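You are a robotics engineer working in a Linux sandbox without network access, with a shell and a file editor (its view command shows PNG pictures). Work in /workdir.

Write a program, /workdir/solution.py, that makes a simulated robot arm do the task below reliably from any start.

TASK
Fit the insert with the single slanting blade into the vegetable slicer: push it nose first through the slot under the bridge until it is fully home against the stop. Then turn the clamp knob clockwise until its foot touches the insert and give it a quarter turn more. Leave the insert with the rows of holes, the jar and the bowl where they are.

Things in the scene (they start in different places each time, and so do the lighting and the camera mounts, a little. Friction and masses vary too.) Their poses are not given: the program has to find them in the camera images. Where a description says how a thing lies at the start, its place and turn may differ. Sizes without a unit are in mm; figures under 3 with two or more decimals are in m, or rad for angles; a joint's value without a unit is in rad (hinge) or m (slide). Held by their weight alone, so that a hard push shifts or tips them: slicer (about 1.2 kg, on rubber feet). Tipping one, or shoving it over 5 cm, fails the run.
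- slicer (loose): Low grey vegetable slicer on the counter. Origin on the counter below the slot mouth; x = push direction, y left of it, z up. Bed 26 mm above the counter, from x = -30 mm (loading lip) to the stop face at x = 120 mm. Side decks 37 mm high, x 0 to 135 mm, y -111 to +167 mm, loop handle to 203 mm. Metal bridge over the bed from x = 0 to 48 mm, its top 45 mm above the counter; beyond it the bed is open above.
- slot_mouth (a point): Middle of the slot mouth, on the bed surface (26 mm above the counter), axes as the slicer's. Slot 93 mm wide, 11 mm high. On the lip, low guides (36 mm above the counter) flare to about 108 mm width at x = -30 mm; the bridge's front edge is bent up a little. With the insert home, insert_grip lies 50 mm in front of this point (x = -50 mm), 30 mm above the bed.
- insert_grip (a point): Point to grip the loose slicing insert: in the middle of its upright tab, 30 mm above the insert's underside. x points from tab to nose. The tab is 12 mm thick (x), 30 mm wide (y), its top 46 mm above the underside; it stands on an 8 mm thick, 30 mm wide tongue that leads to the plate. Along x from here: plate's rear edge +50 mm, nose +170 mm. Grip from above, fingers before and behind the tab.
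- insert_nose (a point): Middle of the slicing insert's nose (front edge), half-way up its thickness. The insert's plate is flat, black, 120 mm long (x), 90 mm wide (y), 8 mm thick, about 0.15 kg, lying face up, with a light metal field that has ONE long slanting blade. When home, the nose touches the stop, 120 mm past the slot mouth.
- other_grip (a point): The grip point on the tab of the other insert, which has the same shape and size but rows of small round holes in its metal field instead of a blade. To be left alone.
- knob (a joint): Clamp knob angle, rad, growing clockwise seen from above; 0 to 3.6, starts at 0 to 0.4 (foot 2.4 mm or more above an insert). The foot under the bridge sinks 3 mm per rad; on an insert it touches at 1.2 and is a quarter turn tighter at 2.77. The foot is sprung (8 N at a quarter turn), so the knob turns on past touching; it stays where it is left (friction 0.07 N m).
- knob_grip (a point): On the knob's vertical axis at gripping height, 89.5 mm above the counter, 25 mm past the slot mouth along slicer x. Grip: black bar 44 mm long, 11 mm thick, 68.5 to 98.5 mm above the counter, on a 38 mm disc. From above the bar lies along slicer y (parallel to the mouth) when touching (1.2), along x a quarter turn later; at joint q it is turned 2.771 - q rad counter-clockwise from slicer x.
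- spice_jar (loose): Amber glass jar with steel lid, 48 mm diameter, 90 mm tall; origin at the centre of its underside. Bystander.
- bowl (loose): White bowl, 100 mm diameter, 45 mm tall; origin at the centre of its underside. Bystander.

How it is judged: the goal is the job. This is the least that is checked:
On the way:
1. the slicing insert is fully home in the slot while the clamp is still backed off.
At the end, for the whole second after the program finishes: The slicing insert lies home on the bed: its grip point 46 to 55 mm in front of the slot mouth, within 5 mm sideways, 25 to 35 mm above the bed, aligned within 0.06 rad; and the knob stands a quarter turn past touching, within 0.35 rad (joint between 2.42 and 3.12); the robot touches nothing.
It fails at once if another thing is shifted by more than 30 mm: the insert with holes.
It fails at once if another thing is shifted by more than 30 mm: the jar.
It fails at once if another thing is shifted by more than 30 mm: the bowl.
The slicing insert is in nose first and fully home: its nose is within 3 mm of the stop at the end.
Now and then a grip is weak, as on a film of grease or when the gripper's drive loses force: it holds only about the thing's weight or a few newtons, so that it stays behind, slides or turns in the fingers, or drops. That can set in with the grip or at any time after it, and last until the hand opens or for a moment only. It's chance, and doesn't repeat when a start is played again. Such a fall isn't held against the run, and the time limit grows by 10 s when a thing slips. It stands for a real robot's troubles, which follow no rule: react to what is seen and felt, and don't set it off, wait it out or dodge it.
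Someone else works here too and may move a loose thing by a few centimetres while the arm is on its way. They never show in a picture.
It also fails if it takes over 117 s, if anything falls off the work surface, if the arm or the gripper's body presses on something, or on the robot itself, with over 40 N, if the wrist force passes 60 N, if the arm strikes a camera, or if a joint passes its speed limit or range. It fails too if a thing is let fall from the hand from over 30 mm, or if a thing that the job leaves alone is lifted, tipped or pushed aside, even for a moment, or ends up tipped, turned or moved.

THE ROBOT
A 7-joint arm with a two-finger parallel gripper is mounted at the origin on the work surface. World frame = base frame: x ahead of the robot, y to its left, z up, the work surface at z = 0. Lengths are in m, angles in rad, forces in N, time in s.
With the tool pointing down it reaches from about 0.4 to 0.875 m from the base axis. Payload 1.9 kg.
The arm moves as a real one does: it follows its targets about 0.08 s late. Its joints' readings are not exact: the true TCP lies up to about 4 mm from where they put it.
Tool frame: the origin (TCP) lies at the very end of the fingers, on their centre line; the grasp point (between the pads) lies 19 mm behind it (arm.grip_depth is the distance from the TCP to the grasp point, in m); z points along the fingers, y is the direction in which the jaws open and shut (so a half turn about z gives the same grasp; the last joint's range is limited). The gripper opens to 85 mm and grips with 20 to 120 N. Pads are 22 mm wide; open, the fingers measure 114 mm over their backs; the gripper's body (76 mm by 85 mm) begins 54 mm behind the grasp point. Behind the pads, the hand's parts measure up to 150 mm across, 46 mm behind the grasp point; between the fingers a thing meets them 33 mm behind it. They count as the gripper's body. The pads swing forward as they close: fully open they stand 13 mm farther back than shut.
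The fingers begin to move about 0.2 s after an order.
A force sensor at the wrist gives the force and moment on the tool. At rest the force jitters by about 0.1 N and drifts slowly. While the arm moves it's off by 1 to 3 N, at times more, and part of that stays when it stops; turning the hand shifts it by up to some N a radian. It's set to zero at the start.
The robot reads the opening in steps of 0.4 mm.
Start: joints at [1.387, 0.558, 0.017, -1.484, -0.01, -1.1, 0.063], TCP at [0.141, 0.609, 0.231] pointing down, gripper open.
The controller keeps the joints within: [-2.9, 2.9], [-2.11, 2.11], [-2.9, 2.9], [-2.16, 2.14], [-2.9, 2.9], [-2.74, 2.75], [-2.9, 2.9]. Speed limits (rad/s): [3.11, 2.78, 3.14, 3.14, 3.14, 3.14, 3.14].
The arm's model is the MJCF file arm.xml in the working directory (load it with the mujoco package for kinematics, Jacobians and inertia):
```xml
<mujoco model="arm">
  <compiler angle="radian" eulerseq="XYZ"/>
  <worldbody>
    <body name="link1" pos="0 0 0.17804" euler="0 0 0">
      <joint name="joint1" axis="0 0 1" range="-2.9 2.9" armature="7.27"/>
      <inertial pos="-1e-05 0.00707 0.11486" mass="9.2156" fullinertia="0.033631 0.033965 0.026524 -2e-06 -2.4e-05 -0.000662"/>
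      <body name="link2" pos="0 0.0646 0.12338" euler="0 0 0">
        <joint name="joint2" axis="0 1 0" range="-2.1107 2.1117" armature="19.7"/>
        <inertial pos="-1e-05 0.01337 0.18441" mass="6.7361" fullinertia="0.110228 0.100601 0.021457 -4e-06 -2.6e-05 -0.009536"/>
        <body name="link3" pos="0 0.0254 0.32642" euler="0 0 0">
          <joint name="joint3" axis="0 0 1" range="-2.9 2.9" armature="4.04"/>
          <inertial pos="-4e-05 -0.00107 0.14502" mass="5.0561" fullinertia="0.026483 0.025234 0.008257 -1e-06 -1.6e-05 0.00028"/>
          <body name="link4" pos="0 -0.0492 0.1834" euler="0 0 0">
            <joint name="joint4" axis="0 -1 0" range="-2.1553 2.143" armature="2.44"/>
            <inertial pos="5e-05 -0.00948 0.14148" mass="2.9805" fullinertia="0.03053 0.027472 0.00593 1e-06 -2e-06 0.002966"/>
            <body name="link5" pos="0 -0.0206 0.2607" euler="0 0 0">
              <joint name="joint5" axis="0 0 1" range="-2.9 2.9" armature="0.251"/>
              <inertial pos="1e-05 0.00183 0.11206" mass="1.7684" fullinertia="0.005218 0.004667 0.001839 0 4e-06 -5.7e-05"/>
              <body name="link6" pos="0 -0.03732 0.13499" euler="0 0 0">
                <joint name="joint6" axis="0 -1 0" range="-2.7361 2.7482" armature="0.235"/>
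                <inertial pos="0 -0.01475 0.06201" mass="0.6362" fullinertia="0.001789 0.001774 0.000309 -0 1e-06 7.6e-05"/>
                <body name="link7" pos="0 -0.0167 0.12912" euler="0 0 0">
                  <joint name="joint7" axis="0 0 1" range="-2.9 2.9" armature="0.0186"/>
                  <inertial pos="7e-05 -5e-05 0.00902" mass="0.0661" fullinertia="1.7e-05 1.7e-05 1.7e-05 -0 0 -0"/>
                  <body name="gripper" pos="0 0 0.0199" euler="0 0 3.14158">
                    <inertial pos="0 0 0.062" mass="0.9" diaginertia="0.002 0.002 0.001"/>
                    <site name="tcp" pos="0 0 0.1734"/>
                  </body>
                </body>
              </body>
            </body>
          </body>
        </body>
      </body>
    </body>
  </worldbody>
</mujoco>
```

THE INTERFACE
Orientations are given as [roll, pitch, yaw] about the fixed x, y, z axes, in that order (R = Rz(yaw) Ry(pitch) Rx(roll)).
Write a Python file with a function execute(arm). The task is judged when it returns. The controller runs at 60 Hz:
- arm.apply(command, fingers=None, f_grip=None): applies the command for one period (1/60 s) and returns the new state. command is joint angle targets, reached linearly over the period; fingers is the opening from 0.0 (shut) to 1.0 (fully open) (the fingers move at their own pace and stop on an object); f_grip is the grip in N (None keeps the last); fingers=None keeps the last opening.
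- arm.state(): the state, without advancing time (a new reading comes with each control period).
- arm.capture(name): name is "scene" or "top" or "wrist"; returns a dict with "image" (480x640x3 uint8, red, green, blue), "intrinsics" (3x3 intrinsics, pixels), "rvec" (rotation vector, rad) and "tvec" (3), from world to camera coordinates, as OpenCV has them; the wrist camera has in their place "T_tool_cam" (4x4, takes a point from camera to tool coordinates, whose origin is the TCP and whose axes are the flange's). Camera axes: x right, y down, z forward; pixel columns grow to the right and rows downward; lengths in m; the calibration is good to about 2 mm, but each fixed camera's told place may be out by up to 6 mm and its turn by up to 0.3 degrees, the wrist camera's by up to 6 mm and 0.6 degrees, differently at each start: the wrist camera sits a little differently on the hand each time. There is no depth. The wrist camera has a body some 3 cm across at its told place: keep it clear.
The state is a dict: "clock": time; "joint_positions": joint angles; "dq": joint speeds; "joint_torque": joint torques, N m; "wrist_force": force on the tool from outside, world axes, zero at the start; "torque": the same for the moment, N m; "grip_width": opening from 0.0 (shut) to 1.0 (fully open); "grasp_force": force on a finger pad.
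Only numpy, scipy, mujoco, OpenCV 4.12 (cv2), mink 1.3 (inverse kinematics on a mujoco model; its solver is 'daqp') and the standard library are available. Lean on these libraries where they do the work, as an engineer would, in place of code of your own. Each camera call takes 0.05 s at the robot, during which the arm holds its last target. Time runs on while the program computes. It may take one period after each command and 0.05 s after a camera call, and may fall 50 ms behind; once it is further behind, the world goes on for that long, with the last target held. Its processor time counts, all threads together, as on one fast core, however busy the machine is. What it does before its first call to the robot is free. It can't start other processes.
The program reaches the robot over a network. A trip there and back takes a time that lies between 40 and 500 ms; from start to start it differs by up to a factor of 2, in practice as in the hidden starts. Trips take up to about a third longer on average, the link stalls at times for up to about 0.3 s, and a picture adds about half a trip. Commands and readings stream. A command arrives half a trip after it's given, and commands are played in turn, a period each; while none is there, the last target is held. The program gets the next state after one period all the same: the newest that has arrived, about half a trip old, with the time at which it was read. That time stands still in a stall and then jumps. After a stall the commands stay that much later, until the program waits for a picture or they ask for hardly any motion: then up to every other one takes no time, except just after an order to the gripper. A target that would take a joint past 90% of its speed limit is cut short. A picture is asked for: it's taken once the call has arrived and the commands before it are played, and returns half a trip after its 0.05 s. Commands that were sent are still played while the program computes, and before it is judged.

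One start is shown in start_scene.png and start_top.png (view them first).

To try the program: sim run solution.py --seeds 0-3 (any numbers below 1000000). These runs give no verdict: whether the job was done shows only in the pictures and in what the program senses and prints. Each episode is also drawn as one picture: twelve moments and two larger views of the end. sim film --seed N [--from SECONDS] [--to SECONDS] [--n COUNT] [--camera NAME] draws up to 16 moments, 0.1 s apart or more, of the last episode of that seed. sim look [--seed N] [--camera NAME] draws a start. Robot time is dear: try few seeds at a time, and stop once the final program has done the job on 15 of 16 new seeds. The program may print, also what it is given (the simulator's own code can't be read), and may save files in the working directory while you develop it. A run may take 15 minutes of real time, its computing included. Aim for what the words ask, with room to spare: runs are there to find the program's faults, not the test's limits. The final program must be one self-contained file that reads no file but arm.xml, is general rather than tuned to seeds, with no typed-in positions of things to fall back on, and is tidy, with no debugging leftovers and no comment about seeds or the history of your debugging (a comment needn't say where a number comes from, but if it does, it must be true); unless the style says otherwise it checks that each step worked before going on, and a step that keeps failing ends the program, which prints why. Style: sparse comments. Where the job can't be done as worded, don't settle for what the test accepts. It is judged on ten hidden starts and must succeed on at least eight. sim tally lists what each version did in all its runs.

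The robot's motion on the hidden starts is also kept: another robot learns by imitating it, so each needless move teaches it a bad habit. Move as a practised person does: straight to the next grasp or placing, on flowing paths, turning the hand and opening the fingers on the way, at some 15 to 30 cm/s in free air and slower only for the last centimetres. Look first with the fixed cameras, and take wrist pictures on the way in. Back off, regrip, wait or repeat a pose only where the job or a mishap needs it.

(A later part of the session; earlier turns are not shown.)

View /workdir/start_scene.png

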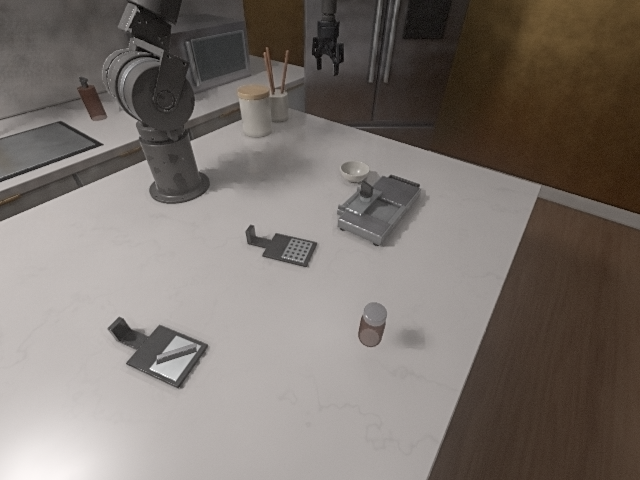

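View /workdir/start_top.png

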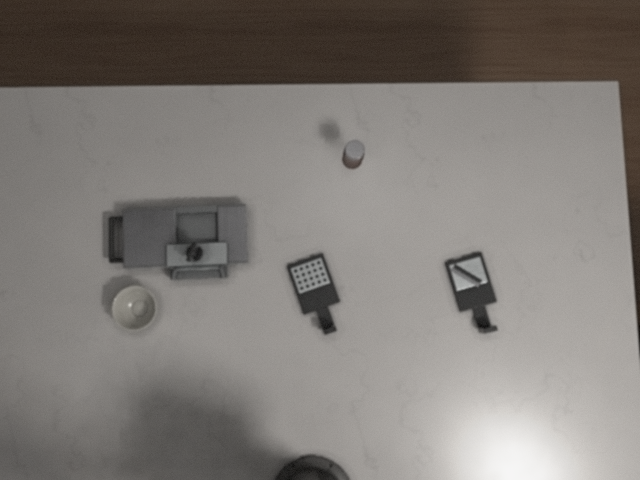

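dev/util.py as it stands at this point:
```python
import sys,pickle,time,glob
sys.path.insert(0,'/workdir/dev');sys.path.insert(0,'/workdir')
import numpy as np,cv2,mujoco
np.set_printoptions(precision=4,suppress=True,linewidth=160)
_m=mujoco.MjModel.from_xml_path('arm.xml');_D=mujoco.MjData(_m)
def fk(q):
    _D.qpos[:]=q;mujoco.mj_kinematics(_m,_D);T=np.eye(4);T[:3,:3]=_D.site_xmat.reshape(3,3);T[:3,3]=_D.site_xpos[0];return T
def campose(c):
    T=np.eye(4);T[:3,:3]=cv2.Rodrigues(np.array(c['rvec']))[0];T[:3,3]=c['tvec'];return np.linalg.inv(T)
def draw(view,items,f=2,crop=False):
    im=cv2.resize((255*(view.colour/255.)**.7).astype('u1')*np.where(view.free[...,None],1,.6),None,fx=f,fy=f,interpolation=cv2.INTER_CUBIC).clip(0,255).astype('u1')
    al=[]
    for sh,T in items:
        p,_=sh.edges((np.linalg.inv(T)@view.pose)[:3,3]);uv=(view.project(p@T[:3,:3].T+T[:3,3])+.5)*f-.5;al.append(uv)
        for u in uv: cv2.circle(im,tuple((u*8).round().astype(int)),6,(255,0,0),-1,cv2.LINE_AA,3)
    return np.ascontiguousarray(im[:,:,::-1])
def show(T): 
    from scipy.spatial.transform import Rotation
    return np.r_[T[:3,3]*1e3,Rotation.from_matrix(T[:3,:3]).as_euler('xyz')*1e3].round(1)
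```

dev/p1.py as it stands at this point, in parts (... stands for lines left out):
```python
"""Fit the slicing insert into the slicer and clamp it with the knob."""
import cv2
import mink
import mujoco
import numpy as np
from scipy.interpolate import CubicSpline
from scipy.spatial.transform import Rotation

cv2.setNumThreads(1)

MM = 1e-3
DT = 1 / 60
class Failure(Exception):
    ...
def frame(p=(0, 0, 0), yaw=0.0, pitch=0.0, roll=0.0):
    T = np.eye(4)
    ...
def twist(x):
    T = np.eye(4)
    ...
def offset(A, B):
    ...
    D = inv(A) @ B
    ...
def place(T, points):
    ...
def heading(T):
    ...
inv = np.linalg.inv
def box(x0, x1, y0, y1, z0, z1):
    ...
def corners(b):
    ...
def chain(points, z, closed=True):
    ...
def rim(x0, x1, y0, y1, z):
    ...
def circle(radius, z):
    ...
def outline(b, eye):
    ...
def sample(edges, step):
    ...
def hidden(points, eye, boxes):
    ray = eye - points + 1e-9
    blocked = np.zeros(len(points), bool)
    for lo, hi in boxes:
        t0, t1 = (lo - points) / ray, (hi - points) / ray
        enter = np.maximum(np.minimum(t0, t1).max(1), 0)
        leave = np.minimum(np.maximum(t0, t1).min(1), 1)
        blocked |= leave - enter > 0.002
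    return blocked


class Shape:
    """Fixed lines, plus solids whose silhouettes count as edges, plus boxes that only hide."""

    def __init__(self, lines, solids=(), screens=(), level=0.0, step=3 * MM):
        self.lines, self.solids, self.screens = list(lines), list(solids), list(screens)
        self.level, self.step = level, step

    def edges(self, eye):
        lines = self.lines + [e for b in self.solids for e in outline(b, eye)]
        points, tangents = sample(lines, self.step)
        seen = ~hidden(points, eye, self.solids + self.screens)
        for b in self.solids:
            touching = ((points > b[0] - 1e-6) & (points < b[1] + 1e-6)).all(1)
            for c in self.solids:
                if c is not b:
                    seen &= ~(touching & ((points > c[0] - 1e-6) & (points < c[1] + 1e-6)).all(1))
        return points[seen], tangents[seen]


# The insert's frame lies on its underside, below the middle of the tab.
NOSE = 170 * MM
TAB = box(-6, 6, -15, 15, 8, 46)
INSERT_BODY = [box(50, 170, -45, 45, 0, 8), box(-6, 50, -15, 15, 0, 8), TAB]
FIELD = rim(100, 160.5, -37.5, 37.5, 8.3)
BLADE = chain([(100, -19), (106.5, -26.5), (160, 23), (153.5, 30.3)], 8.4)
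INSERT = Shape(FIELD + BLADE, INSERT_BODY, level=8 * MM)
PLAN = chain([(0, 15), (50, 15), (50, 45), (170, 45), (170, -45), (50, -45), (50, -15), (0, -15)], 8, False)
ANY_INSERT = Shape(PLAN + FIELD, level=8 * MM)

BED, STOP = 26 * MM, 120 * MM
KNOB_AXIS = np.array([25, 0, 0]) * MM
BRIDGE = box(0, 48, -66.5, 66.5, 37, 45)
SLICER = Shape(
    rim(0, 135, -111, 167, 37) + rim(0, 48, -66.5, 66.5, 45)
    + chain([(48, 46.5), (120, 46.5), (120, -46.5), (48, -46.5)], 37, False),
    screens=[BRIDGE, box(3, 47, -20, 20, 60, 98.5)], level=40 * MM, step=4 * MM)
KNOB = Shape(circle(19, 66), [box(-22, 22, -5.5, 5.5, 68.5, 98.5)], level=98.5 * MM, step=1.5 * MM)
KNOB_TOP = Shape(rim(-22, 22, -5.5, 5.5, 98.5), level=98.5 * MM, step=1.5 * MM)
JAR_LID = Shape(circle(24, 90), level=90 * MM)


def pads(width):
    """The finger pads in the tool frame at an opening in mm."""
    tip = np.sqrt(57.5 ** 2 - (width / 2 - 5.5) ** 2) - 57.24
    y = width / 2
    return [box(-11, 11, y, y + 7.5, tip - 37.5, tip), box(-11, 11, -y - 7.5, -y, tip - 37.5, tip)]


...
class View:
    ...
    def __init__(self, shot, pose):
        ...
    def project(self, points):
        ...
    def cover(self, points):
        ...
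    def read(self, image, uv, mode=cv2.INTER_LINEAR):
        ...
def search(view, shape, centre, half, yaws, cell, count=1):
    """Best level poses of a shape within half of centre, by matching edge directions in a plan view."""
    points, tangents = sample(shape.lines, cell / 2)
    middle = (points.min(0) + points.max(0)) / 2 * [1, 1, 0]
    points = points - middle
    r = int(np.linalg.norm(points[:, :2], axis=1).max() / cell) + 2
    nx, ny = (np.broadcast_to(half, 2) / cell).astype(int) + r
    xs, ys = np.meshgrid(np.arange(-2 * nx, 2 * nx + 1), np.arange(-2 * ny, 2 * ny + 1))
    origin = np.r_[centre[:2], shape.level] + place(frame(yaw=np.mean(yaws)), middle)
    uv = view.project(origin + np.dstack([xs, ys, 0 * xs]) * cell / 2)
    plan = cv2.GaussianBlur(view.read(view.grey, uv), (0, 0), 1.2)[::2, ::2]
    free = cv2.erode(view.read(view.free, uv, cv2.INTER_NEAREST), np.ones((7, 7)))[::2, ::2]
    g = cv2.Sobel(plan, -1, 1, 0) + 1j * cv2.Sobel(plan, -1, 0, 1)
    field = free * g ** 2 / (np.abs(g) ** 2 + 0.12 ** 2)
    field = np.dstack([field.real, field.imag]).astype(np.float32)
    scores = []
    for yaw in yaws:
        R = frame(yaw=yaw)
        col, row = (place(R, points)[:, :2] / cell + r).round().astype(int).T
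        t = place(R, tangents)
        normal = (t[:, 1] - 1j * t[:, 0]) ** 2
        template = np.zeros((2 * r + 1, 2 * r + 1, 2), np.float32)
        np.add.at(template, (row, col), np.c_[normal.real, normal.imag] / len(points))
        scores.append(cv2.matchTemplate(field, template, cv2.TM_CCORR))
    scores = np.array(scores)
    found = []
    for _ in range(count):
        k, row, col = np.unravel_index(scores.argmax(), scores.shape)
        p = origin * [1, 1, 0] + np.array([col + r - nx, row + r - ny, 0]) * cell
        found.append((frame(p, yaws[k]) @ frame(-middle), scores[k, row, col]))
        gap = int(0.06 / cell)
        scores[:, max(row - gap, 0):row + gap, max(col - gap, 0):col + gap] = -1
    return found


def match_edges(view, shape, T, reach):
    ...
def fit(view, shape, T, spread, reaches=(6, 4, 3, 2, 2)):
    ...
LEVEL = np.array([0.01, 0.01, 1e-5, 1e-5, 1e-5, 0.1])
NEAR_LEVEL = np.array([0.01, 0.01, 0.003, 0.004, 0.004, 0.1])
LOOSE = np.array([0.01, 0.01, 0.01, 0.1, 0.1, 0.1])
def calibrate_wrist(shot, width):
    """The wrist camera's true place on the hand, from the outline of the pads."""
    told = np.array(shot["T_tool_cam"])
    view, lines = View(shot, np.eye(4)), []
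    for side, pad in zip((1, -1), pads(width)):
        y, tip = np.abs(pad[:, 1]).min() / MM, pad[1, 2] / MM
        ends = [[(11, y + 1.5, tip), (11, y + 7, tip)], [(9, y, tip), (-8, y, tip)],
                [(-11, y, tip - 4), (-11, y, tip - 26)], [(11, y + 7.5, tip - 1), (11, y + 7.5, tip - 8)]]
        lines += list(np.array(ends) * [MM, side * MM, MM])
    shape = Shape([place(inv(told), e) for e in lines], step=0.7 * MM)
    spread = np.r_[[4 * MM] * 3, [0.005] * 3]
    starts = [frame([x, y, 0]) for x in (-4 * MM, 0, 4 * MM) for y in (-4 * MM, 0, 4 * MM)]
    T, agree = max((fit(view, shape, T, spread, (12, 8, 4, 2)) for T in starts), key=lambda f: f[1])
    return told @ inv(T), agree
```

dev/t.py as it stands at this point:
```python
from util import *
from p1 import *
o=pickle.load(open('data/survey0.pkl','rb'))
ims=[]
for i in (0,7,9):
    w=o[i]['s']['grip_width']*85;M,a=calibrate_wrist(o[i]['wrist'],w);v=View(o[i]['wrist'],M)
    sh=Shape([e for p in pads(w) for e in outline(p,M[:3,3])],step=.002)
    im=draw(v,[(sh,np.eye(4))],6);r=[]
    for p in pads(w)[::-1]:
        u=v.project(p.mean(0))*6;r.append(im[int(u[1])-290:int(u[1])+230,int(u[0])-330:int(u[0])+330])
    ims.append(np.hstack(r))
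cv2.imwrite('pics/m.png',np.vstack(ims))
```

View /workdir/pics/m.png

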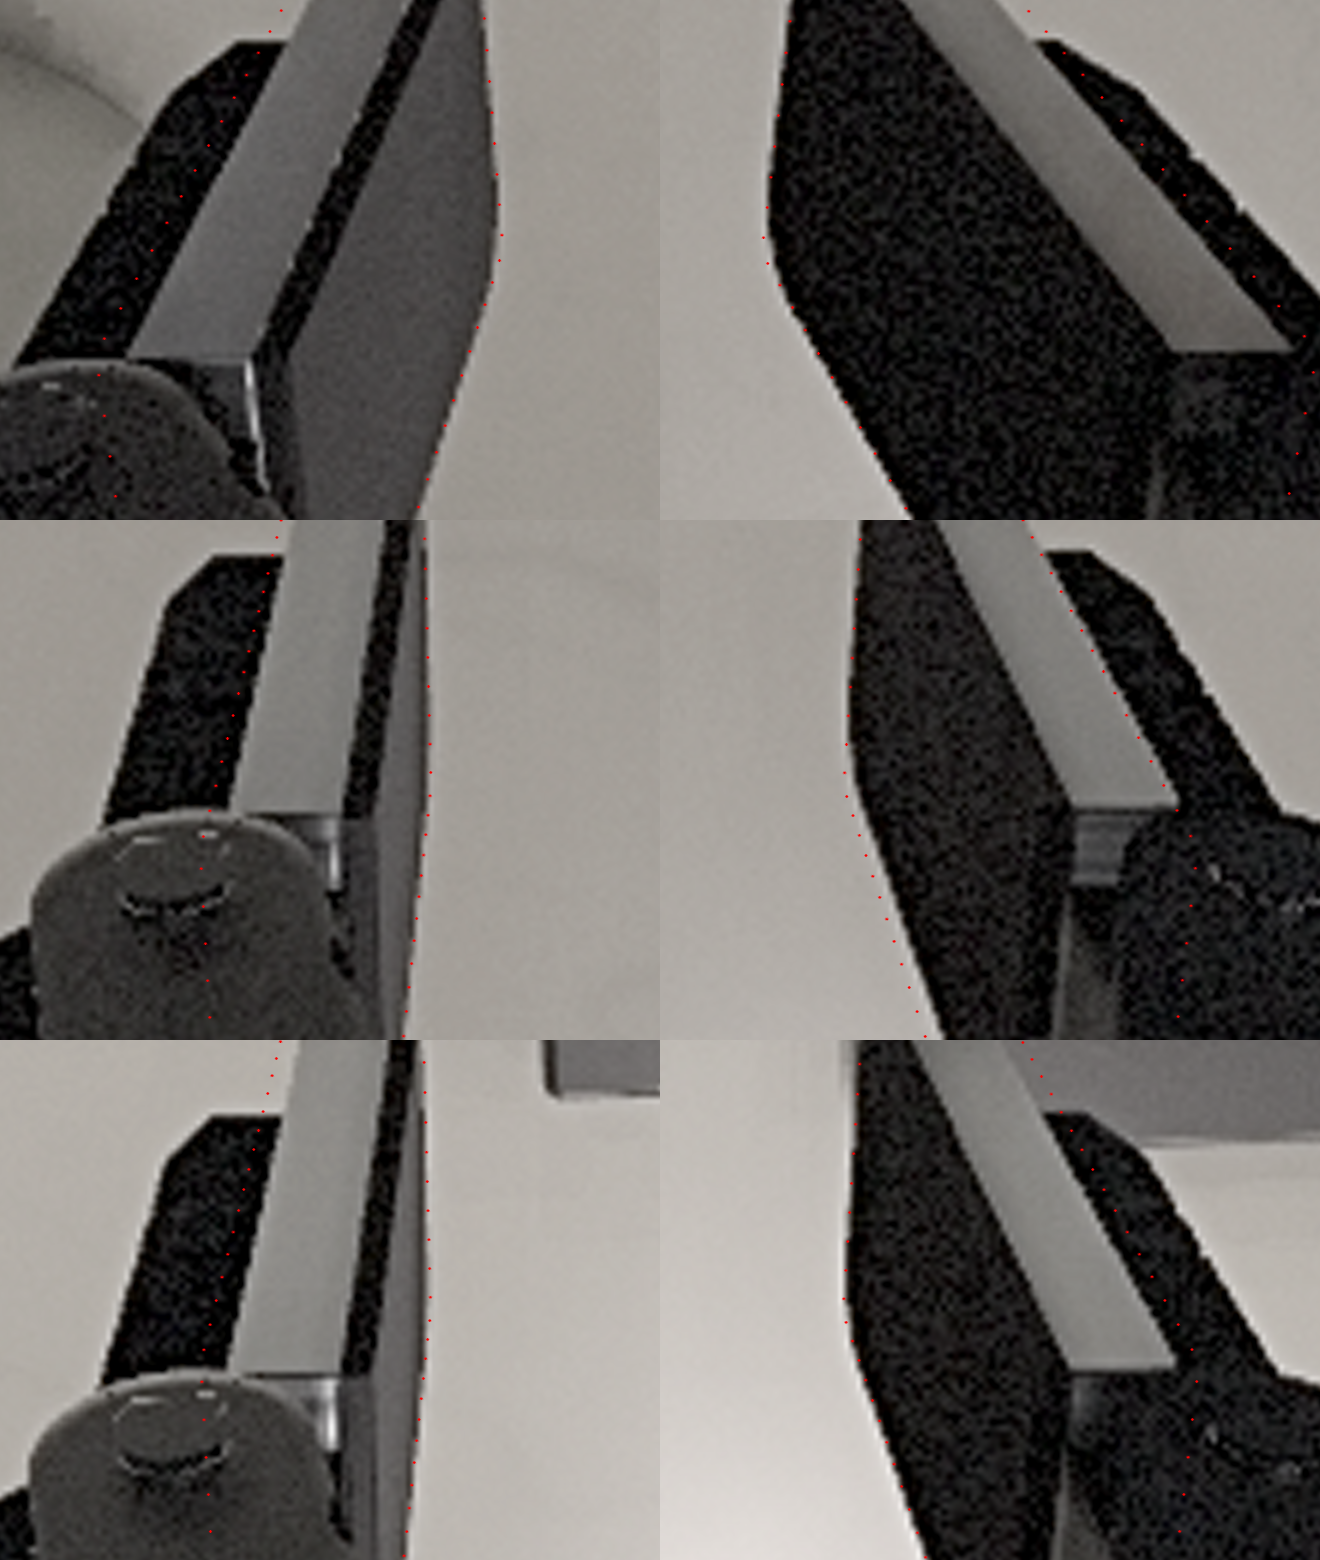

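```bash
cd /workdir; python - <<'E'
s=open('dev/p1.py').read()
s=s.replace("y + 7.5, tip - 37.5, tip), box(-11, 11, -y - 7.5","y + 6.5, tip - 37.5, tip), box(-11, 11, -y - 6.5")
s=s.replace("[(11, y + 1.5, tip), (11, y + 7, tip)]","[(11, y + 1, tip), (11, y + 6, tip)]").replace("[(11, y + 7.5, tip - 1), (11, y + 7.5, tip - 8)]","[(11, y + 6.5, tip - 1), (11, y + 6.5, tip - 34)]")
s=s.replace("from scipy.interpolate","from scipy import fft\nfrom scipy.interpolate")
a=s.index("    field = np.dstack([field.real");b=s.index("    scores = np.array(scores)")
s=s[:a]+'''    size = [fft.next_fast_len(n) for n in field.shape]
    spectrum = fft.fft2(field.astype(np.complex64), size)
    scores = []
    for yaw in yaws:
        R = frame(yaw=yaw)
        col, row = (place(R, points)[:, :2] / cell + r).round().astype(int).T
        t = place(R, tangents)
        template = np.zeros(size, np.complex64)
        np.add.at(template, (row, col), (t[:, 1] - 1j * t[:, 0]) ** 2 / len(points))
        score = fft.ifft2(spectrum * fft.fft2(template).conj()).real
        scores.append(score[:2 * (ny - r) + 1, :2 * (nx - r) + 1])
'''+s[b:]
s=s.replace("""37, False),
    screens""","""37, False)
    + [e for x in (4, 131) for y in ((46.5, 167), (-111, -46.5)) for e in chain(zip((x, x), y), 37, False)],
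    screens""")
open('dev/p1.py','w').write(s)
E
cat > dev/t.py <<'E'
from util import *
from p1 import *
o=pickle.load(open('data/survey0.pkl','rb'))
told=np.array(o[0]['wrist']['T_tool_cam'])
def per(v,lines,T,step=.001):
    r=[]
    for e in lines:
        m,s,J=match_edges(v,Shape([e],step=step),T,3)
        r.append(np.median(m) if len(m) else np.nan)
    return np.array(r).round(1)
def fl(w):
    L=[]
    for side,pad in zip((1,-1),pads(w)):
        y, tip = np.abs(pad[:, 1]).min() / MM, pad[1, 2] / MM
        L+=list(np.array([[(11, y + 1, tip), (11, y + 6, tip)], [(9, y, tip), (-8, y, tip)],[(-11, y, tip - 4), (-11, y, tip - 26)], [(11, y + 6.5, tip - 1), (11, y + 6.5, tip - 34)]])* [MM, side * MM, MM])
    return L
for i in range(12):
    w=o[i]['s']['grip_width']*85;M,a=calibrate_wrist(o[i]['wrist'],w);print(i,round(w),offset(told,M)*1e3,round(a,2),per(View(o[i]['wrist'],M),fl(w),np.eye(4),.0003))
for i in range(22,27):
    sh=dict(o[0]['wrist'],image=cv2.imread(f'pics/look_{i}.png')[:,:,::-1].copy());M,a=calibrate_wrist(sh,85);print(offset(told,M)*1e3,round(a,2),per(View(sh,M),fl(85),np.eye(4),.0003))
M,a=calibrate_wrist(o[0]['wrist'],85)
v=View(o[0]['top'],campose(o[0]['top']))
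t=time.time();S,s=search(v,SLICER,[.6,0],[.25,.5],np.arange(-1.5,1.55,.06),.005)[0];print(time.time()-t,s)
S,a=fit(v,SLICER,S,LEVEL,(3,2,2));print('top',show(S),a,per(v,SLICER.lines,S))
t=time.time();f=search(v,ANY_INSERT,[.5,0],[.25,.5],np.arange(-1.6,1.6,.1),.005,4);print(time.time()-t)
for T,s in f:
    T,a=fit(v,INSERT,T,LEVEL,(3,2,2));print(show(T),s,a)
    if T[1,3]<-.2 and s>.6: I=T
ims=[]
for i in range(1,12):
    if i==7: continue
    v=View(o[i]['wrist'],fk(o[i]['s']['joint_positions'])@M)
    sh,T=(SLICER,S) if i<7 else (INSERT,I)
    t=time.time();T,s=search(v,sh,T[:3,3],.05,heading(T)+np.arange(-.2,.21,.025),.002)[0];t=time.time()-t;T0=T
    T,a=fit(v,sh,T,NEAR_LEVEL,(8,5,3,2,2));print(i,show(T0)[[0,1,5]],s,t,show(T),a,'\n     ',per(v,sh.lines,T));it=[(sh,T)]
    if i<7:
        Kn,a=fit(v,KNOB,T@frame(KNOB_AXIS,-.45),LEVEL*[1,1,1,1,1,3],(12,8,5,3,2,2));print('    knob',offset(T,Kn)*1e3,show(Kn),a);it.append((KNOB,Kn))
        u=(v.project(place(Kn,[0,0,.08]))*4).astype(int);ims.append(cv2.copyMakeBorder(draw(v,it,4),0,300,0,300,0)[u[1]-300:u[1]+300,u[0]-300:u[0]+300])
cv2.imwrite('pics/m.png',np.vstack([np.hstack(ims[i*3:i*3+3]) for i in range(2)]))
E
python dev/t.py
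```

View /workdir/pics/m.png

```text
0 85 [-1.7306 -4.6552  1.2006  2.5247  3.5655  3.38  ] 0.9 [ 0.1 -0.1  0.   0.1 -0.  -0.2 -0.1  0.2]
1 43 [-1.6092 -4.5437  1.1466  1.2437  2.0392  1.1538] 0.95 [ 0.9  0.1  0.  -0.1 -0.8 -0.5  0.   0.1]
2 43 [-1.6555 -4.5224  1.1187  1.0839  2.1853  0.7056] 0.91 [ 0.1  0.1  0.1 -0.1  1.6 -0.5  0.   0. ]
3 43 [-1.6914 -4.6068  1.398   0.9307  2.6429  1.3954] 0.85 [-0.5 -0.1  0.2 -0.2 -0.3 -0.5 -0.1  0.1]
4 43 [-1.537  -4.6828  1.192   0.1317  1.7406  2.3173] 0.91 [ 1.9 -0.1  0.2 -0.1  0.4 -0.6 -0.   0.1]
5 43 [-1.6883 -4.6894  1.251   0.7859  2.6469  1.222 ] 0.92 [-3.  -0.   0.  -0.   0.4 -0.4 -0.   0.1]
6 43 [-1.6461 -4.7468  1.4823  0.5802  2.4554  1.6356] 0.91 [ 0.9 -0.   0.1  0.   0.2 -0.4  0.   0.1]
7 43 [-1.6589 -4.7028  1.3026  0.6571  2.5206  1.6104] 0.91 [ 1.5 -0.   0.  -0.  -0.9 -0.4  0.   0.1]
8 43 [-1.645  -4.7528  1.4484  0.6703  2.4629  1.6016] 0.91 [ 1.9 -0.   0.1 -0.   0.2 -0.4  0.   0.1]
9 43 [-1.6323 -4.5441  1.2299  1.4415  2.2629  1.3567] 0.89 [ 0.5  0.   0.1 -0.  -0.7 -0.4  0.   0.1]
10 85 [-1.6981 -4.7505  1.2345  1.5943  3.3895  3.6747] 0.91 [ 0.8 -0.1  0.1  0.  -0.3 -0.3 -0.1  0.2]
11 12 [-1.1703 -3.5664  0.7273  1.7002 -0.5924 -0.007 ] 0.87 [ 0.   0.5  0.  -0.2 -0.1 -1.5 -1.  -0. ]
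[ 4.3841 -3.601   0.7809  2.408   1.8534  1.2924] 0.9 [ 0.3 -0.  -0.   0.1  1.5 -0.1 -0.   0.1]
[ 0.0478 -5.3263 -1.2499  1.4362 -2.8313 -4.9964] 0.89 [ 0.1  0.1 -0.  -0.1 -0.7  0.3 -0.4  0. ]
[ 0.1186 -1.5279  3.1275  1.9443  2.1041  0.708 ] 0.9 [ 0.4 -0.   0.   0.1 -0.2 -0.1 -0.3  0.1]
[ 0.2809  1.1169 -3.5032  1.3274  1.8786  2.1935] 0.88 [-2.9 -0.1  0.   0.1  0.4 -0.1 -0.1  0.1]
[-0.6754  3.1155 -0.6454 -0.128  -1.1972 -2.1808] 0.89 [ 0.7  0.   0.  -0.   1.9  0.1 -0.4 -0. ]
0.12808966636657715 0.6964074
top [595.4 158.3  -0.   -0.    0.  -45.1] 0.882903981264637 [-0.2  0.1  0.3  0.7 -0.1  0.1 -0.3 -0.2  0.3  0.2 -0.4 -0.4 -0.3  1.  -1.6]
0.05350232124328613
[ 487.5  -59.4   -0.    -0.     0.  -392.5] 0.7804256 0.8497267759562842
[ 392.  -268.5   -0.     0.     0.   146.7] 0.7545737 0.8263305322128851
[  681.2   273.2    -0.      0.      0.  -1512.1] 0.414119 0.22128851540616246
[  694.9   211.2     0.     -0.      0.  -1612.9] 0.37765133 0.4005602240896359
1 [590.1 160.6 -20.1] 0.62659144 0.04758310317993164 [590.4 160.9  -3.8  -1.    0.9 -30.7] 0.9216152019002375 
      [ 0.2  0.   0.   0.  -0.1  0.9 -1.  -0.   2.5  0.4  0.9 -0.6 -0.9  0.5  0.6]
    knob [  24.8445   -0.1874    0.        0.        0.     -470.8776] [ 615.2  160.    -3.8   -1.3    0.4 -501.6] 0.8841463414634146
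2 [589.4 164.3 -45.1] 0.51139534 0.05208706855773926 [590.1 160.8  -1.9  -1.3   1.1 -27.9] 0.8421052631578947 
      [-0.2  0.1  nan -0.5 -0.4  1.1  0.3  0.2  0.4  0.1  2.6 -1.7 -0.9  0.3  1.6]
    knob [  24.582    -0.8111    0.       -0.       -0.     -461.2944] [ 614.6  159.3   -1.9   -1.6    0.4 -489.2] 0.759493670886076
3 [590.1 160.6 -20.1] 0.44656625 0.05049419403076172 [591.7 161.8  -2.7   0.2   1.4 -31.9] 0.8520408163265306 
      [ 0.1  0.5 -0.1  0.1 -0.3  1.1 -1.2 -0.2 -0.2  0.2  2.1 -0.9 -1.1  0.   0.1]
    knob [  24.7818    0.2411    0.       -0.       -0.     -405.3478] [ 616.4  161.2   -2.8   -0.4    1.4 -437.3] 0.8531073446327684
4 [592.1 162.6 -20.1] 0.31254306 0.050980329513549805 [592.1 161.9  -2.5   0.5   2.6 -30. ] 0.7806603773584906 
      [-0.1  0.1 -0.   0.2 -0.5  0.4 -0.4 -0.9  0.5 -0.4 -0.  -0.7 -0.4  0.5 -0.1]
    knob [  23.2881    0.3213   -0.        0.       -0.     -399.2536] [ 615.4  161.5   -2.6   -0.5    2.6 -429.3] 0.7189542483660131
5 [590.1 162.6 -20.1] 0.6018333 0.04987025260925293 [590.3 162.8  -1.8   0.2   0.  -28.7] 0.7172236503856041 
      [-0.  -0.   1.8  0.3 -0.   1.5  0.3 -0.1  0.1  0.2  2.6 -0.  -1.   1.9  2.5]
    knob [  24.3886   -1.0458   -0.        0.        0.     -365.3779] [ 614.6  161.1   -1.8    0.2    0.1 -394.1] 0.6933333333333334
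6 [591.4 162.3 -45.1] 0.31809175 0.06862473487854004 [591.2 161.1  -2.7   0.8   0.8 -35.1] 0.7518796992481203 
      [-0.1  1.9  nan  0.1 -0.8  1.3  0.4 -0.1  0.4  0.   0.3 -0.7 -1.   nan  0.3]
    knob [  25.0968   -1.4346   -0.        0.       -0.     -425.2059] [ 616.2  158.8   -2.8    0.3    1.1 -460.3] 0.7777777777777778
8 [ 392.5 -271.7  171.7] 0.866804 0.02602386474609375 [ 392.5 -272.    -3.1   -0.1    0.4  168.6] 0.9019607843137255 
      [ 0.2 -0.1 -0.   0.1  0.6 -0.4 -0.7 -0.1]
9 [ 392.5 -271.7  171.7] 0.8477631 0.0124359130859375 [ 392.  -271.4   -1.5    0.4    0.1  168.6] 0.7202216066481995 
      [ 0.7 -0.   0.1  0.4  1.6 -0.6 -0.9 -0.2]
10 [ 392.5 -271.7  171.7] 0.8552532 0.012793779373168945 [ 392.2 -272.2   -2.9    0.3    0.7  168.2] 0.9103641456582633 
      [ 0.1 -0.2  0.1  0.1  0.3 -0.7 -0.8 -0.1]
11 [ 390.5 -271.7  171.7] 0.8770275 0.012972593307495117 [ 390.7 -271.4   -2.6   -0.1   -0.3  169. ] 0.9185393258426966 
      [-0.2  0.2  0.3 -0.4 -0.  -0.1 -0.1 -0.3]
```

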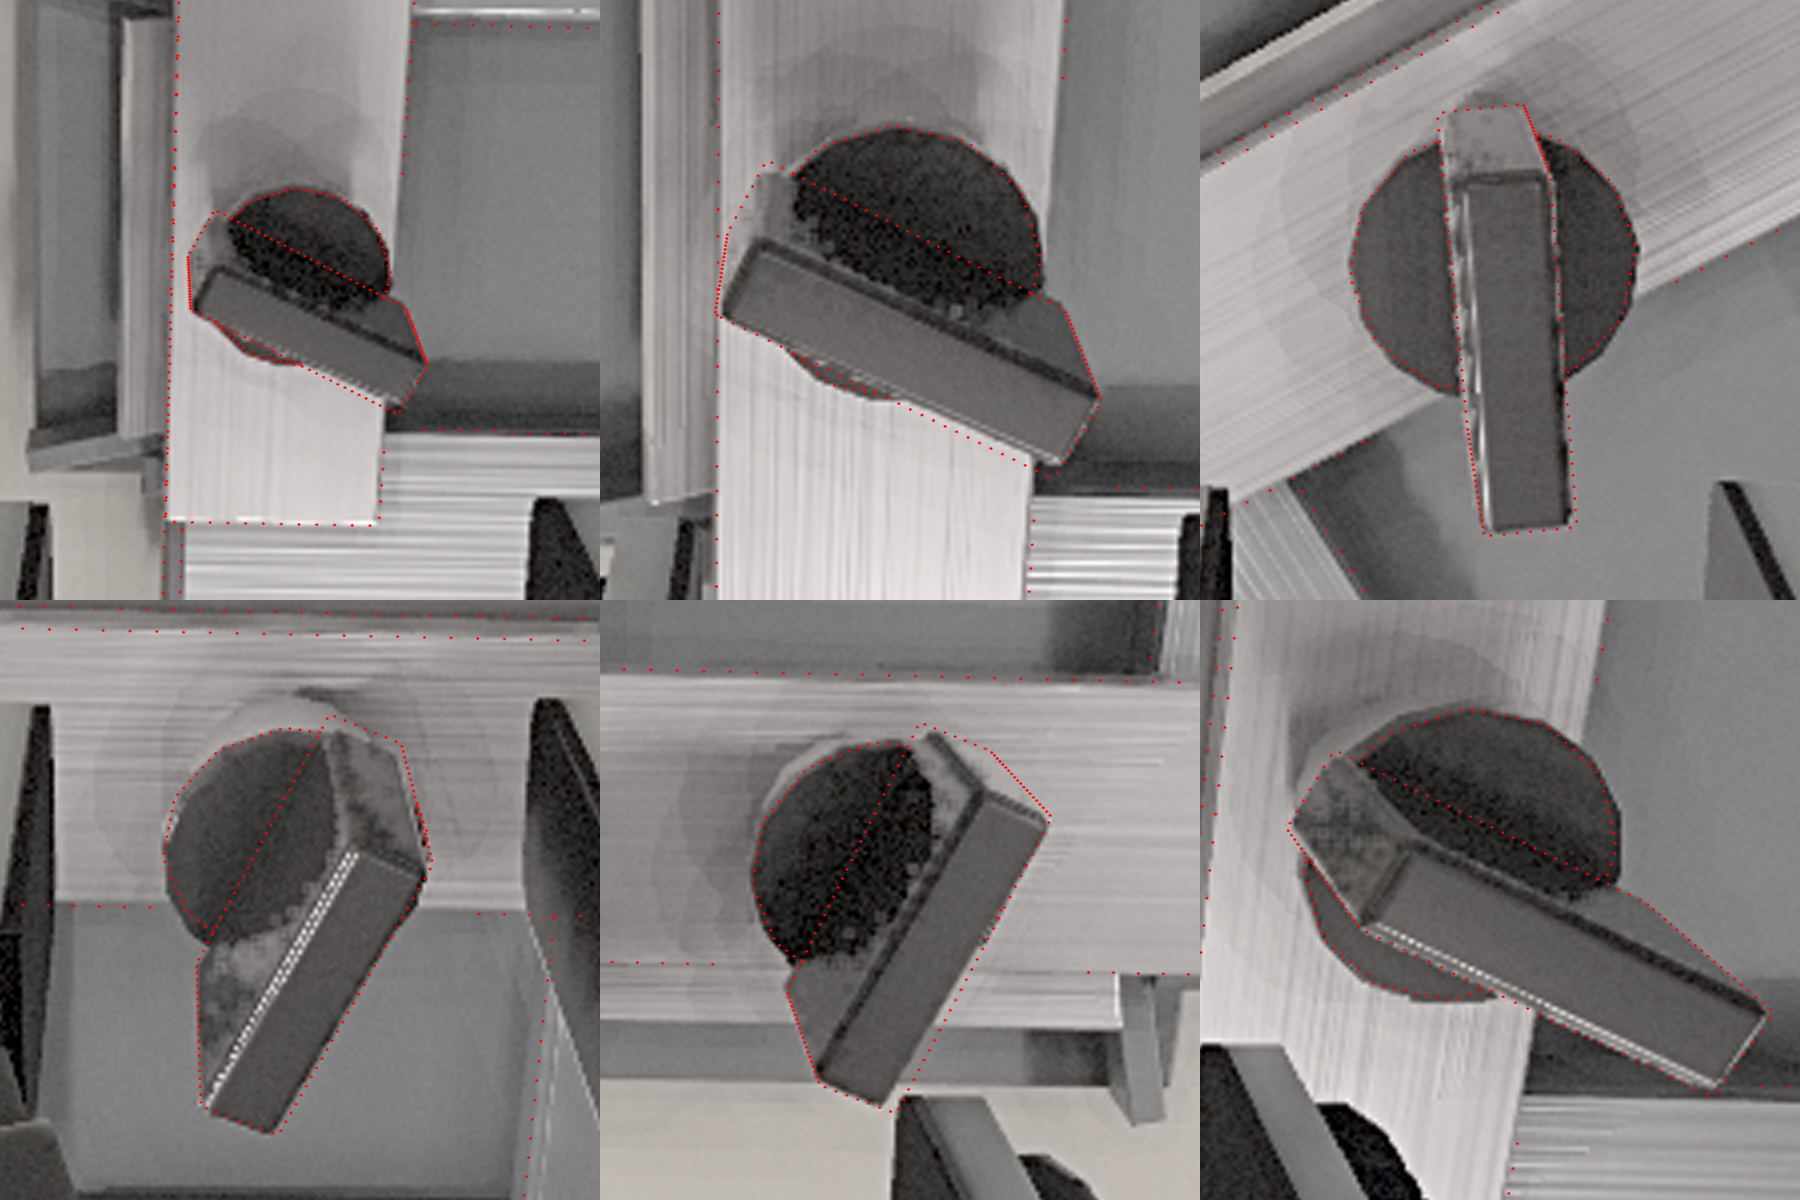

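```bash
cd /workdir; for s in 6 7 8 9 10 11; do sim look --seed $s --camera wrist; done >/dev/null; cat > dev/t.py <<'E'
from util import *
from p1 import *
from scipy.optimize import least_squares
o=pickle.load(open('data/survey0.pkl','rb'))
told=np.array(o[0]['wrist']['T_tool_cam'])
D=[(o[0]['wrist'],85,0),(o[7]['wrist'],42.5,0),(o[8]['wrist'],42.5,0)]+[(dict(o[0]['wrist'],image=cv2.imread(f'pics/look_{i}.png')[:,:,::-1].copy()),85,i-21) for i in range(22,33)]
def fl(w,g):
    L=[];b,t,dz,dy=g
    for side,pad in zip((1,-1),pads(w)):
        y, tip = np.abs(pad[:, 1]).min() / MM, pad[1, 2] / MM
        L+=list(np.array([[(11, y + 2, tip), (11, y + 5.5, tip)], [(7, y, tip-dz), (-7, y, tip-dz)],[(-b, y, tip - 5), (-b, y, tip - 26)], [(11, y + t, tip - 2), (11, y + t, tip - 34)],[(11, y + 2, tip-37.5-dy), (11, y + 4, tip-37.5-dy)]])* [MM, side * MM, MM])
    return L
obs=[];x0=[];g0=[11,6.5,0,0]
for sh,w,k in D:
    M,a=calibrate_wrist(sh,w);v=View(sh,M);O=[]
    for j,e in enumerate(fl(w,g0)):
        P,t=sample([e],.0004 if j%5 in(0,4) else .001);uv=v.project(P);d=uv[-1]-uv[0];d/=np.linalg.norm(d);n=d[::-1]*[1,-1]
        st=np.arange(-9,9.01,.1) if j%5 in(0,4) else np.arange(-2.5,2.51,.1)
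        g=cv2.GaussianBlur(v.grey,(0,0),.8);pr=v.read(g,uv[:,None]+st[:,None]*n+n*.7)-v.read(g,uv[:,None]+st[:,None]*n-n*.7)
        O.append(uv+st[np.abs(pr).argmax(1)][:,None]*n)
    obs.append(O)
    if k==len(x0): x0.append(offset(told,M))
def res(x,split=False):
    r=[];X=x[4:].reshape(-1,6)
    for (sh,w,k),O in zip(D,obs):
        M=told@twist(X[k]);K=np.array(sh['intrinsics'])
        for e,uv in zip(fl(w,x[:4]),O):
            p=place(inv(M),e)@K.T;p=p[:,:2]/p[:,2:];d=p[1]-p[0];d/=np.linalg.norm(d);r.append((uv-p[0])@(d[::-1]*[1,-1]))
    if split: return np.array([np.median(a) for a in r]).reshape(-1,10)
    return np.r_[np.concatenate(r),(X/([.004]*3+[.005]*3)).ravel()*.5]
r=least_squares(res,np.r_[g0,np.ravel(x0)],loss='cauchy',f_scale=.5,x_scale=[1]*4+[.001]*(6*len(x0)),max_nfev=25)
print(r.x[:4]);X=r.x[4:].reshape(-1,6)*1e3;print(X.round(1),X.mean(0));print(res(r.x,True).round(1))
E
python dev/t.py
```

```text
[10.8148  6.539  -3.756  -3.688 ]
[[-2.3 -5.2  4.8  7.9  7.1  3.2]
 [ 4.2 -4.4  4.2  5.7  3.2  1.7]
 [-0.1 -6.   2.1  5.1 -2.5 -7.2]
 [-0.5 -1.5  6.3 11.2  5.4 -1.2]
 [ 0.5  1.  -0.3 10.1  0.8  4.4]
 [-1.6  2.8  2.7  5.6  3.3 -7.2]
 [-1.7 -2.5  7.9 11.6  3.3  1.2]
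 [ 2.7 -1.3  5.  14.4 -2.8  3.3]
 [ 2.7 -3.4  4.8  8.2 -2.4 -8.3]
 [-1.6 -3.2  5.6 -0.5 -1.9 -1.5]
 [ 3.8 -4.2  0.2  7.4  4.1  2.4]
 [-0.4 -5.6  0.7  8.  -6.3 -5.9]] [ 0.4963 -2.8063  3.6679  7.8846  0.9542 -1.2618]
[[-0.1 -0.1 -0.2 -0.1  0.3 -0.1  0.   0.   0.1  1.4]
 [ 0.1  0.1  0.2  0.1 -0.  -0.  -0.1  0.  -0.1 -0.2]
 [ 0.1  0.2  0.2  0.1 -0.1 -0.  -0.1 -0.1 -0.1 -0.2]
 [ 0.1 -0.  -0.2  0.1  0.  -0.2  0.1  0.  -0.   1.3]
 [-0.1  0.1 -0.1  0.   0.1 -0.   0.2 -0.2  0.1  0.2]
 [ 0.1  0.1 -0.   0.   0.2 -0.1 -0.  -0.1  0.1  0. ]
 [ 0.2  0.  -0.1  0.1 -0.   0.   0.1 -0.1  0.1  1.9]
 [ 0.1 -0.1  0.  -0.   0.  -0.1  0.1 -0.1  0.   0.1]
 [ 0.   0.  -0.1  0.1  0.  -0.   0.  -0.1  0.   0. ]
 [ 0.2  0.  -0.  -0.  -0.2  0.  -0.  -0.2  0.2  6.7]
 [-0.   0.1 -0.1  0.1 -0.1 -0.   0.  -0.   0.   0. ]
 [ 0.1 -0.  -0.2  0.2 -0.1 -0.1  0.2 -0.   0.   0.1]
 [ 0.3  0.1 -0.   0.   0.  -0.1  0.   0.   0.1  0. ]
 [ 0.1  0.1 -0.  -0.   0.2 -0.1  0.1 -0.3  0.1  0.5]]
```

```bash
cd /workdir; python - <<'E'
s=open('dev/t.py').read()
s=s.replace("[(11, y + 2, tip), (11, y + 5.5, tip)], [(7, y, tip-dz), (-7, y, tip-dz)]","[(11, y + 2, tip-dz), (11, y + 5.5, tip-dz)], [(6, y, tip), (-6, y, tip)]").replace("g0=[11,6.5,0,0]","g0=[11,6.5,3.5,0]").replace("ravel()*.5]","ravel()*1,X[:,3:].mean(0)/.0002]")
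open('dev/t.py','w').write(s)
E
python dev/t.py
```

```text
[10.861   6.508   3.8289  0.1233]
[[-2.1 -4.   1.3  7.4  6.4  3.4]
 [ 4.4 -3.2  0.6  6.2  2.2  2. ]
 [-0.1 -5.  -1.5  4.1 -2.9 -7. ]
 [-0.2 -0.4  2.7 11.1  3.8 -0.6]
 [ 0.7  2.1 -3.9  9.5  0.1  4.6]
 [-1.3  3.8 -0.9  5.   1.4 -6.5]
 [-1.5 -1.5  4.3 10.8  2.   1.5]
 [ 2.7 -0.2  1.5 14.3 -2.7  3.1]
 [ 2.7 -2.2  1.2  8.1 -2.4 -8.4]
 [-1.4 -2.1  2.  -0.7 -2.7 -1.2]
 [ 4.1 -3.2 -3.4  6.   2.5  2.9]
 [-0.2 -4.5 -2.9  7.4 -7.3 -5.4]] [ 0.6511 -1.6861  0.095   7.4311  0.0224 -0.9518]
[[-0.1 -0.1 -0.2 -0.2  0.3 -0.1 -0.   0.   0.1  1.4]
 [ 0.   0.1  0.2  0.2 -0.   0.  -0.1  0.  -0.1 -0.2]
 [ 0.   0.2  0.2  0.1 -0.1  0.  -0.1 -0.1 -0.2 -0.2]
 [-0.1 -0.1 -0.2  0.2  0.   0.   0.1  0.   0.   1.4]
 [-0.3  0.1 -0.1  0.   0.1 -0.1  0.2 -0.2  0.1  0.2]
 [-0.3  0.1 -0.   0.   0.2 -0.1 -0.1 -0.2  0.1  0. ]
 [ 0.1  0.  -0.1  0.1 -0.   0.   0.  -0.1  0.1  1.9]
 [-3.6 -0.1  0.   0.  -0.  -0.   0.  -0.2  0.   0. ]
 [-0.5  0.  -0.1  0.1  0.1 -0.   0.  -0.   0.   0.1]
 [ 0.2  0.   0.  -0.  -0.1  0.1 -0.  -0.2  0.2  6.7]
 [ 0.1  0.1 -0.1  0.1 -0.   0.   0.  -0.   0.   0.1]
 [ 0.1 -0.  -0.1  0.1 -0.1 -0.1  0.2 -0.   0.   0.1]
 [ 0.1  0.1 -0.1  0.  -0.  -0.  -0.  -0.   0.1  0. ]
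 [ 0.   0.  -0.1 -0.   0.2 -0.1  0.1 -0.3  0.1  0.5]]
```

```bash
cd /workdir; python - <<'E'
s=open('dev/p1.py').read()
a=s.index("        ends = [[(11");b=s.index("        lines += list(np.array(ends)")
s=s[:a]+'''        ends = [[(11, y + 1.5, tip - 3.8), (11, y + 6, tip - 3.8)], [(7, y, tip), (-7, y, tip)],
                [(-10.9, y, tip - 5), (-10.9, y, tip - 26)], [(11, y + 6.5, tip - 5), (11, y + 6.5, tip - 34)]]
'''+s[b:]
s=s.replace("rim(0, 48, -66.5, 66.5, 45)","rim(0, 47.5, -66.5, 66.5, 45)").replace("[(48, 46.5), (120, 46.5), (120, -46.5), (48, -46.5)]","[(48, 47.3), (120, 47.3), (120, -47.3), (48, -47.3)]")
s=s.replace("[box(-22, 22, -5.5, 5.5, 68.5, 98.5)]","[box(-21.7, 21.7, -5.2, 5.2, 68.5, 98.2)]")
open('dev/p1.py','w').write(s)
E
cat > dev/t.py <<'E'
from util import *
from p1 import *
o=pickle.load(open('data/survey0.pkl','rb'))
told=np.array(o[0]['wrist']['T_tool_cam'])
M0,a=calibrate_wrist(o[0]['wrist'],85);print(offset(told,M0)*1e3,a)
for M in (M0,told@twist(np.array([-2.1,-4,1.3,7.4,6.4,3.4])/1e3)):
  print()
  for i in range(1,12):
    if i==7: continue
    F=fk(o[i]['s']['joint_positions']);v=View(o[i]['wrist'],F@M)
    sh,T=(SLICER,frame([.591,.161,-.002],-.03)) if i<7 else (INSERT,frame([.392,-.272,-.002],.168))
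    T,a=fit(v,sh,T,LOOSE,(5,3,2,2,2));print(i,round(heading(F),2),show(T),round(a,2),'tilt in tool',(F[:3,:3].T@T[:3,2])[:2]*1e3)
E
python dev/t.py
```

```text
[-1.6779 -4.6692  1.353   2.8257  3.4629  3.8009] 0.9948453608247423

1 1.57 [590.8 161.   -4.6 -14.1  -7.1 -32.9] 0.95 tilt in tool [14.2596 -5.7091]
2 1.57 [590.4 160.3  -3.   -7.9  -7.6 -31.8] 0.86 tilt in tool [ 8.231  -8.2623]
3 2.6 [590.9 162.   -1.4 -10.4   8.9 -39.1] 0.81 tilt in tool [-0.9511 11.0554]
4 3.14 [592.4 161.6  -3.1   8.6   4.8 -27.6] 0.76 tilt in tool [-5.7474 -8.5025]
5 0.0 [590.8 162.4  -3.4  10.3 -17.3 -30.1] 0.81 tilt in tool [-17.9845   9.2284]
6 1.57 [590.9 160.7  -2.1  -6.6   4.9 -39.3] 0.8 tilt in tool [5.6565 5.4318]
8 1.7 [ 392.6 -272.    -3.9    0.1   -4.3  169.1] 0.9 tilt in tool [-0.4725 -4.2695]
9 1.7 [ 392.7 -272.4   -5.4   20.2  -20.   173.8] 0.8 tilt in tool [-20.8748 -19.2525]
10 1.7 [ 392.2 -272.1   -3.     5.4   -0.3  168.2] 0.91 tilt in tool [-5.7231 -1.1783]
11 0.2 [ 391.  -271.5   -4.2   19.3  -17.6  170.9] 0.9 tilt in tool [-17.4532  18.1374]

1 1.57 [591.6 162.2  -4.8  -9.4  -9.5 -31.6] 0.95 tilt in tool [ 9.6859 -8.2649]
2 1.57 [590.8 160.9  -3.1  -3.3 -10.1 -30.6] 0.85 tilt in tool [  3.6699 -10.9559]
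3 2.6 [590.6 162.7  -1.4  -5.8  11.6 -37.8] 0.81 tilt in tool [-5.4709  8.3837]
4 3.14 [591.7 162.1  -3.4  11.3   8.9 -26.4] 0.76 tilt in tool [ -9.8402 -11.31  ]
5 0.0 [591.6 161.8  -3.5   7.8 -21.8 -28.7] 0.81 tilt in tool [-22.4131   6.5704]
6 1.57 [591.3 161.3  -2.1  -2.    2.1 -37.8] 0.81 tilt in tool [1.257  2.5154]
8 1.7 [ 393.  -271.3   -4.2    4.4   -7.   170.3] 0.9 tilt in tool [-4.8929 -6.789 ]
9 1.7 [ 393.  -271.9   -5.5   24.6  -22.8  174.9] 0.81 tilt in tool [-25.4709 -21.7825]
10 1.7 [ 392.5 -271.7   -3.3    9.8   -3.1  169.5] 0.91 tilt in tool [-10.2295  -3.769 ]
11 0.2 [ 391.6 -271.9   -4.6   17.9  -21.8  172.3] 0.9 tilt in tool [-21.5636  16.6135]
```

```bash
cd /workdir; cat > dev/t.py <<'E'
from util import *
from p1 import *
from scipy.optimize import least_squares
o=pickle.load(open('data/survey0.pkl','rb'))
told=np.array(o[0]['wrist']['T_tool_cam']);K=np.array(o[0]['wrist']['intrinsics'])
M=told@twist(np.array([-2.1,-4,1.3,7.4,6.4,3.4])/1e3)
# straightness of the counter edge in the top and wrist pictures
def straight(im,p,q):
    g=cv2.GaussianBlur(cv2.cvtColor(im,cv2.COLOR_RGB2GRAY).astype('f4'),(0,0),1)
    u=np.linspace(0,1,200)[:,None];P=np.array(p)*(1-u)+np.array(q)*u;st=np.arange(-6,6,.05);uv=(P[:,None]+st[:,None]*[0,1]).astype('f4')
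    d=cv2.remap(cv2.Sobel(g,-1,0,1),uv,None,cv2.INTER_CUBIC);y=st[d.argmax(1)];c=np.polyfit(2*u[:,0]-1,y,2);print('sag px',c,np.std(y-np.polyval(c,2*u[:,0]-1)))
straight(o[0]['top']['image'],(5,88),(615,88));straight(o[0]['wrist']['image'],(50,84),(335,6))
obs=[];x0=[]
for i in (1,2,3,5,8,9,10,11):
    v=View(o[i]['wrist'],fk(o[i]['s']['joint_positions'])@M)
    sh,T=(SLICER,frame([.591,.161,-.002],-.03)) if i<7 else (INSERT,frame([.392,-.272,-.002],.168))
    T,a=fit(v,sh,T,LOOSE,(5,3,2,2,2))
    P,t=sh.edges(place(inv(T),v.pose[:3,3]));uv=v.project(place(T,P));k=v.read(v.free,uv[None],0)[0]>0;P,t,uv=P[k],t[k],uv[k]
    al=v.project(place(T,P+t*1e-4))-uv;al/=np.linalg.norm(al,axis=1)[:,None];n=al[:,::-1]*[1,-1]
    m,s,J=match_edges(v,sh,T,3);g=s>.03;obs.append((i,P[g],(uv+m[:,None]*n)[g],n[g],T))
def res(x,use):
    r=[];f,k1,cx,cy=x[:4]*use
    for j,(i,P,uv,n,T) in enumerate(obs):
        W=(frame([.591,.161,0],-.03) if i<7 else frame([.392,-.272,0],.168))@twist(np.r_[x[10+4*j:13+4*j],0,0,x[13+4*j]])
        p=place(inv(fk(o[i]['s']['joint_positions'])@M@twist(np.r_[0,0,0,x[7:10]]))@W,P);p=p[:,:2]/p[:,2:];p=p*(1+k1*(p**2).sum(1))[:,None]*K[0,0]*(1+f)+K[:2,2]+[cx,cy];r.append(((p-uv)*n).sum(1))
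    return np.concatenate(r)
for use in ([0,0,0,0],[0,1,0,0],[1,1,0,0],[1,1,1,1]):
    x=np.zeros(10+32);x[12::4]=-.003
    r=least_squares(res,x,args=(np.array(use),),loss='soft_l1',f_scale=.5,x_scale=[.01,.01,1,1]+[.001]*38);print(round(r.cost),r.x[:4],r.x[7:10]*1e3,r.x[12::4]*1e3)
E
python dev/t.py
```

```text
sag px [-0.0275 -0.7053  0.3053] 0.066425951051923
sag px [-0.0009  0.3766 -1.0802] 0.08033623986551938
445 [ 0. -0. -0.  0.] [ -21.9969 -898.1036 2867.0539] [-3.8603 -1.8088 -1.3701 -2.1971 -2.7933 -1.6427 -2.3168 -1.9956]
438 [ 0.0058 -0.0117 -0.1428 -0.9504] [ -17.6625 -824.9771 2619.5724] [-3.0926 -1.1633 -0.3387 -1.275  -2.4242 -0.7507 -1.8345 -1.6906]
432 [-0.0325 -0.0125  0.      0.    ] [ -13.8379 -874.6548 2806.9482] [7.2144 6.0026 6.8156 6.5387 6.2227 5.8747 4.7734 5.8111]
417 [-0.066  -0.0107  1.371  -7.7178] [ -10.8351 -799.6523 2628.1358] [20.12   14.684  15.504  15.9798 16.4044 13.6672 12.3391 14.7554]
```

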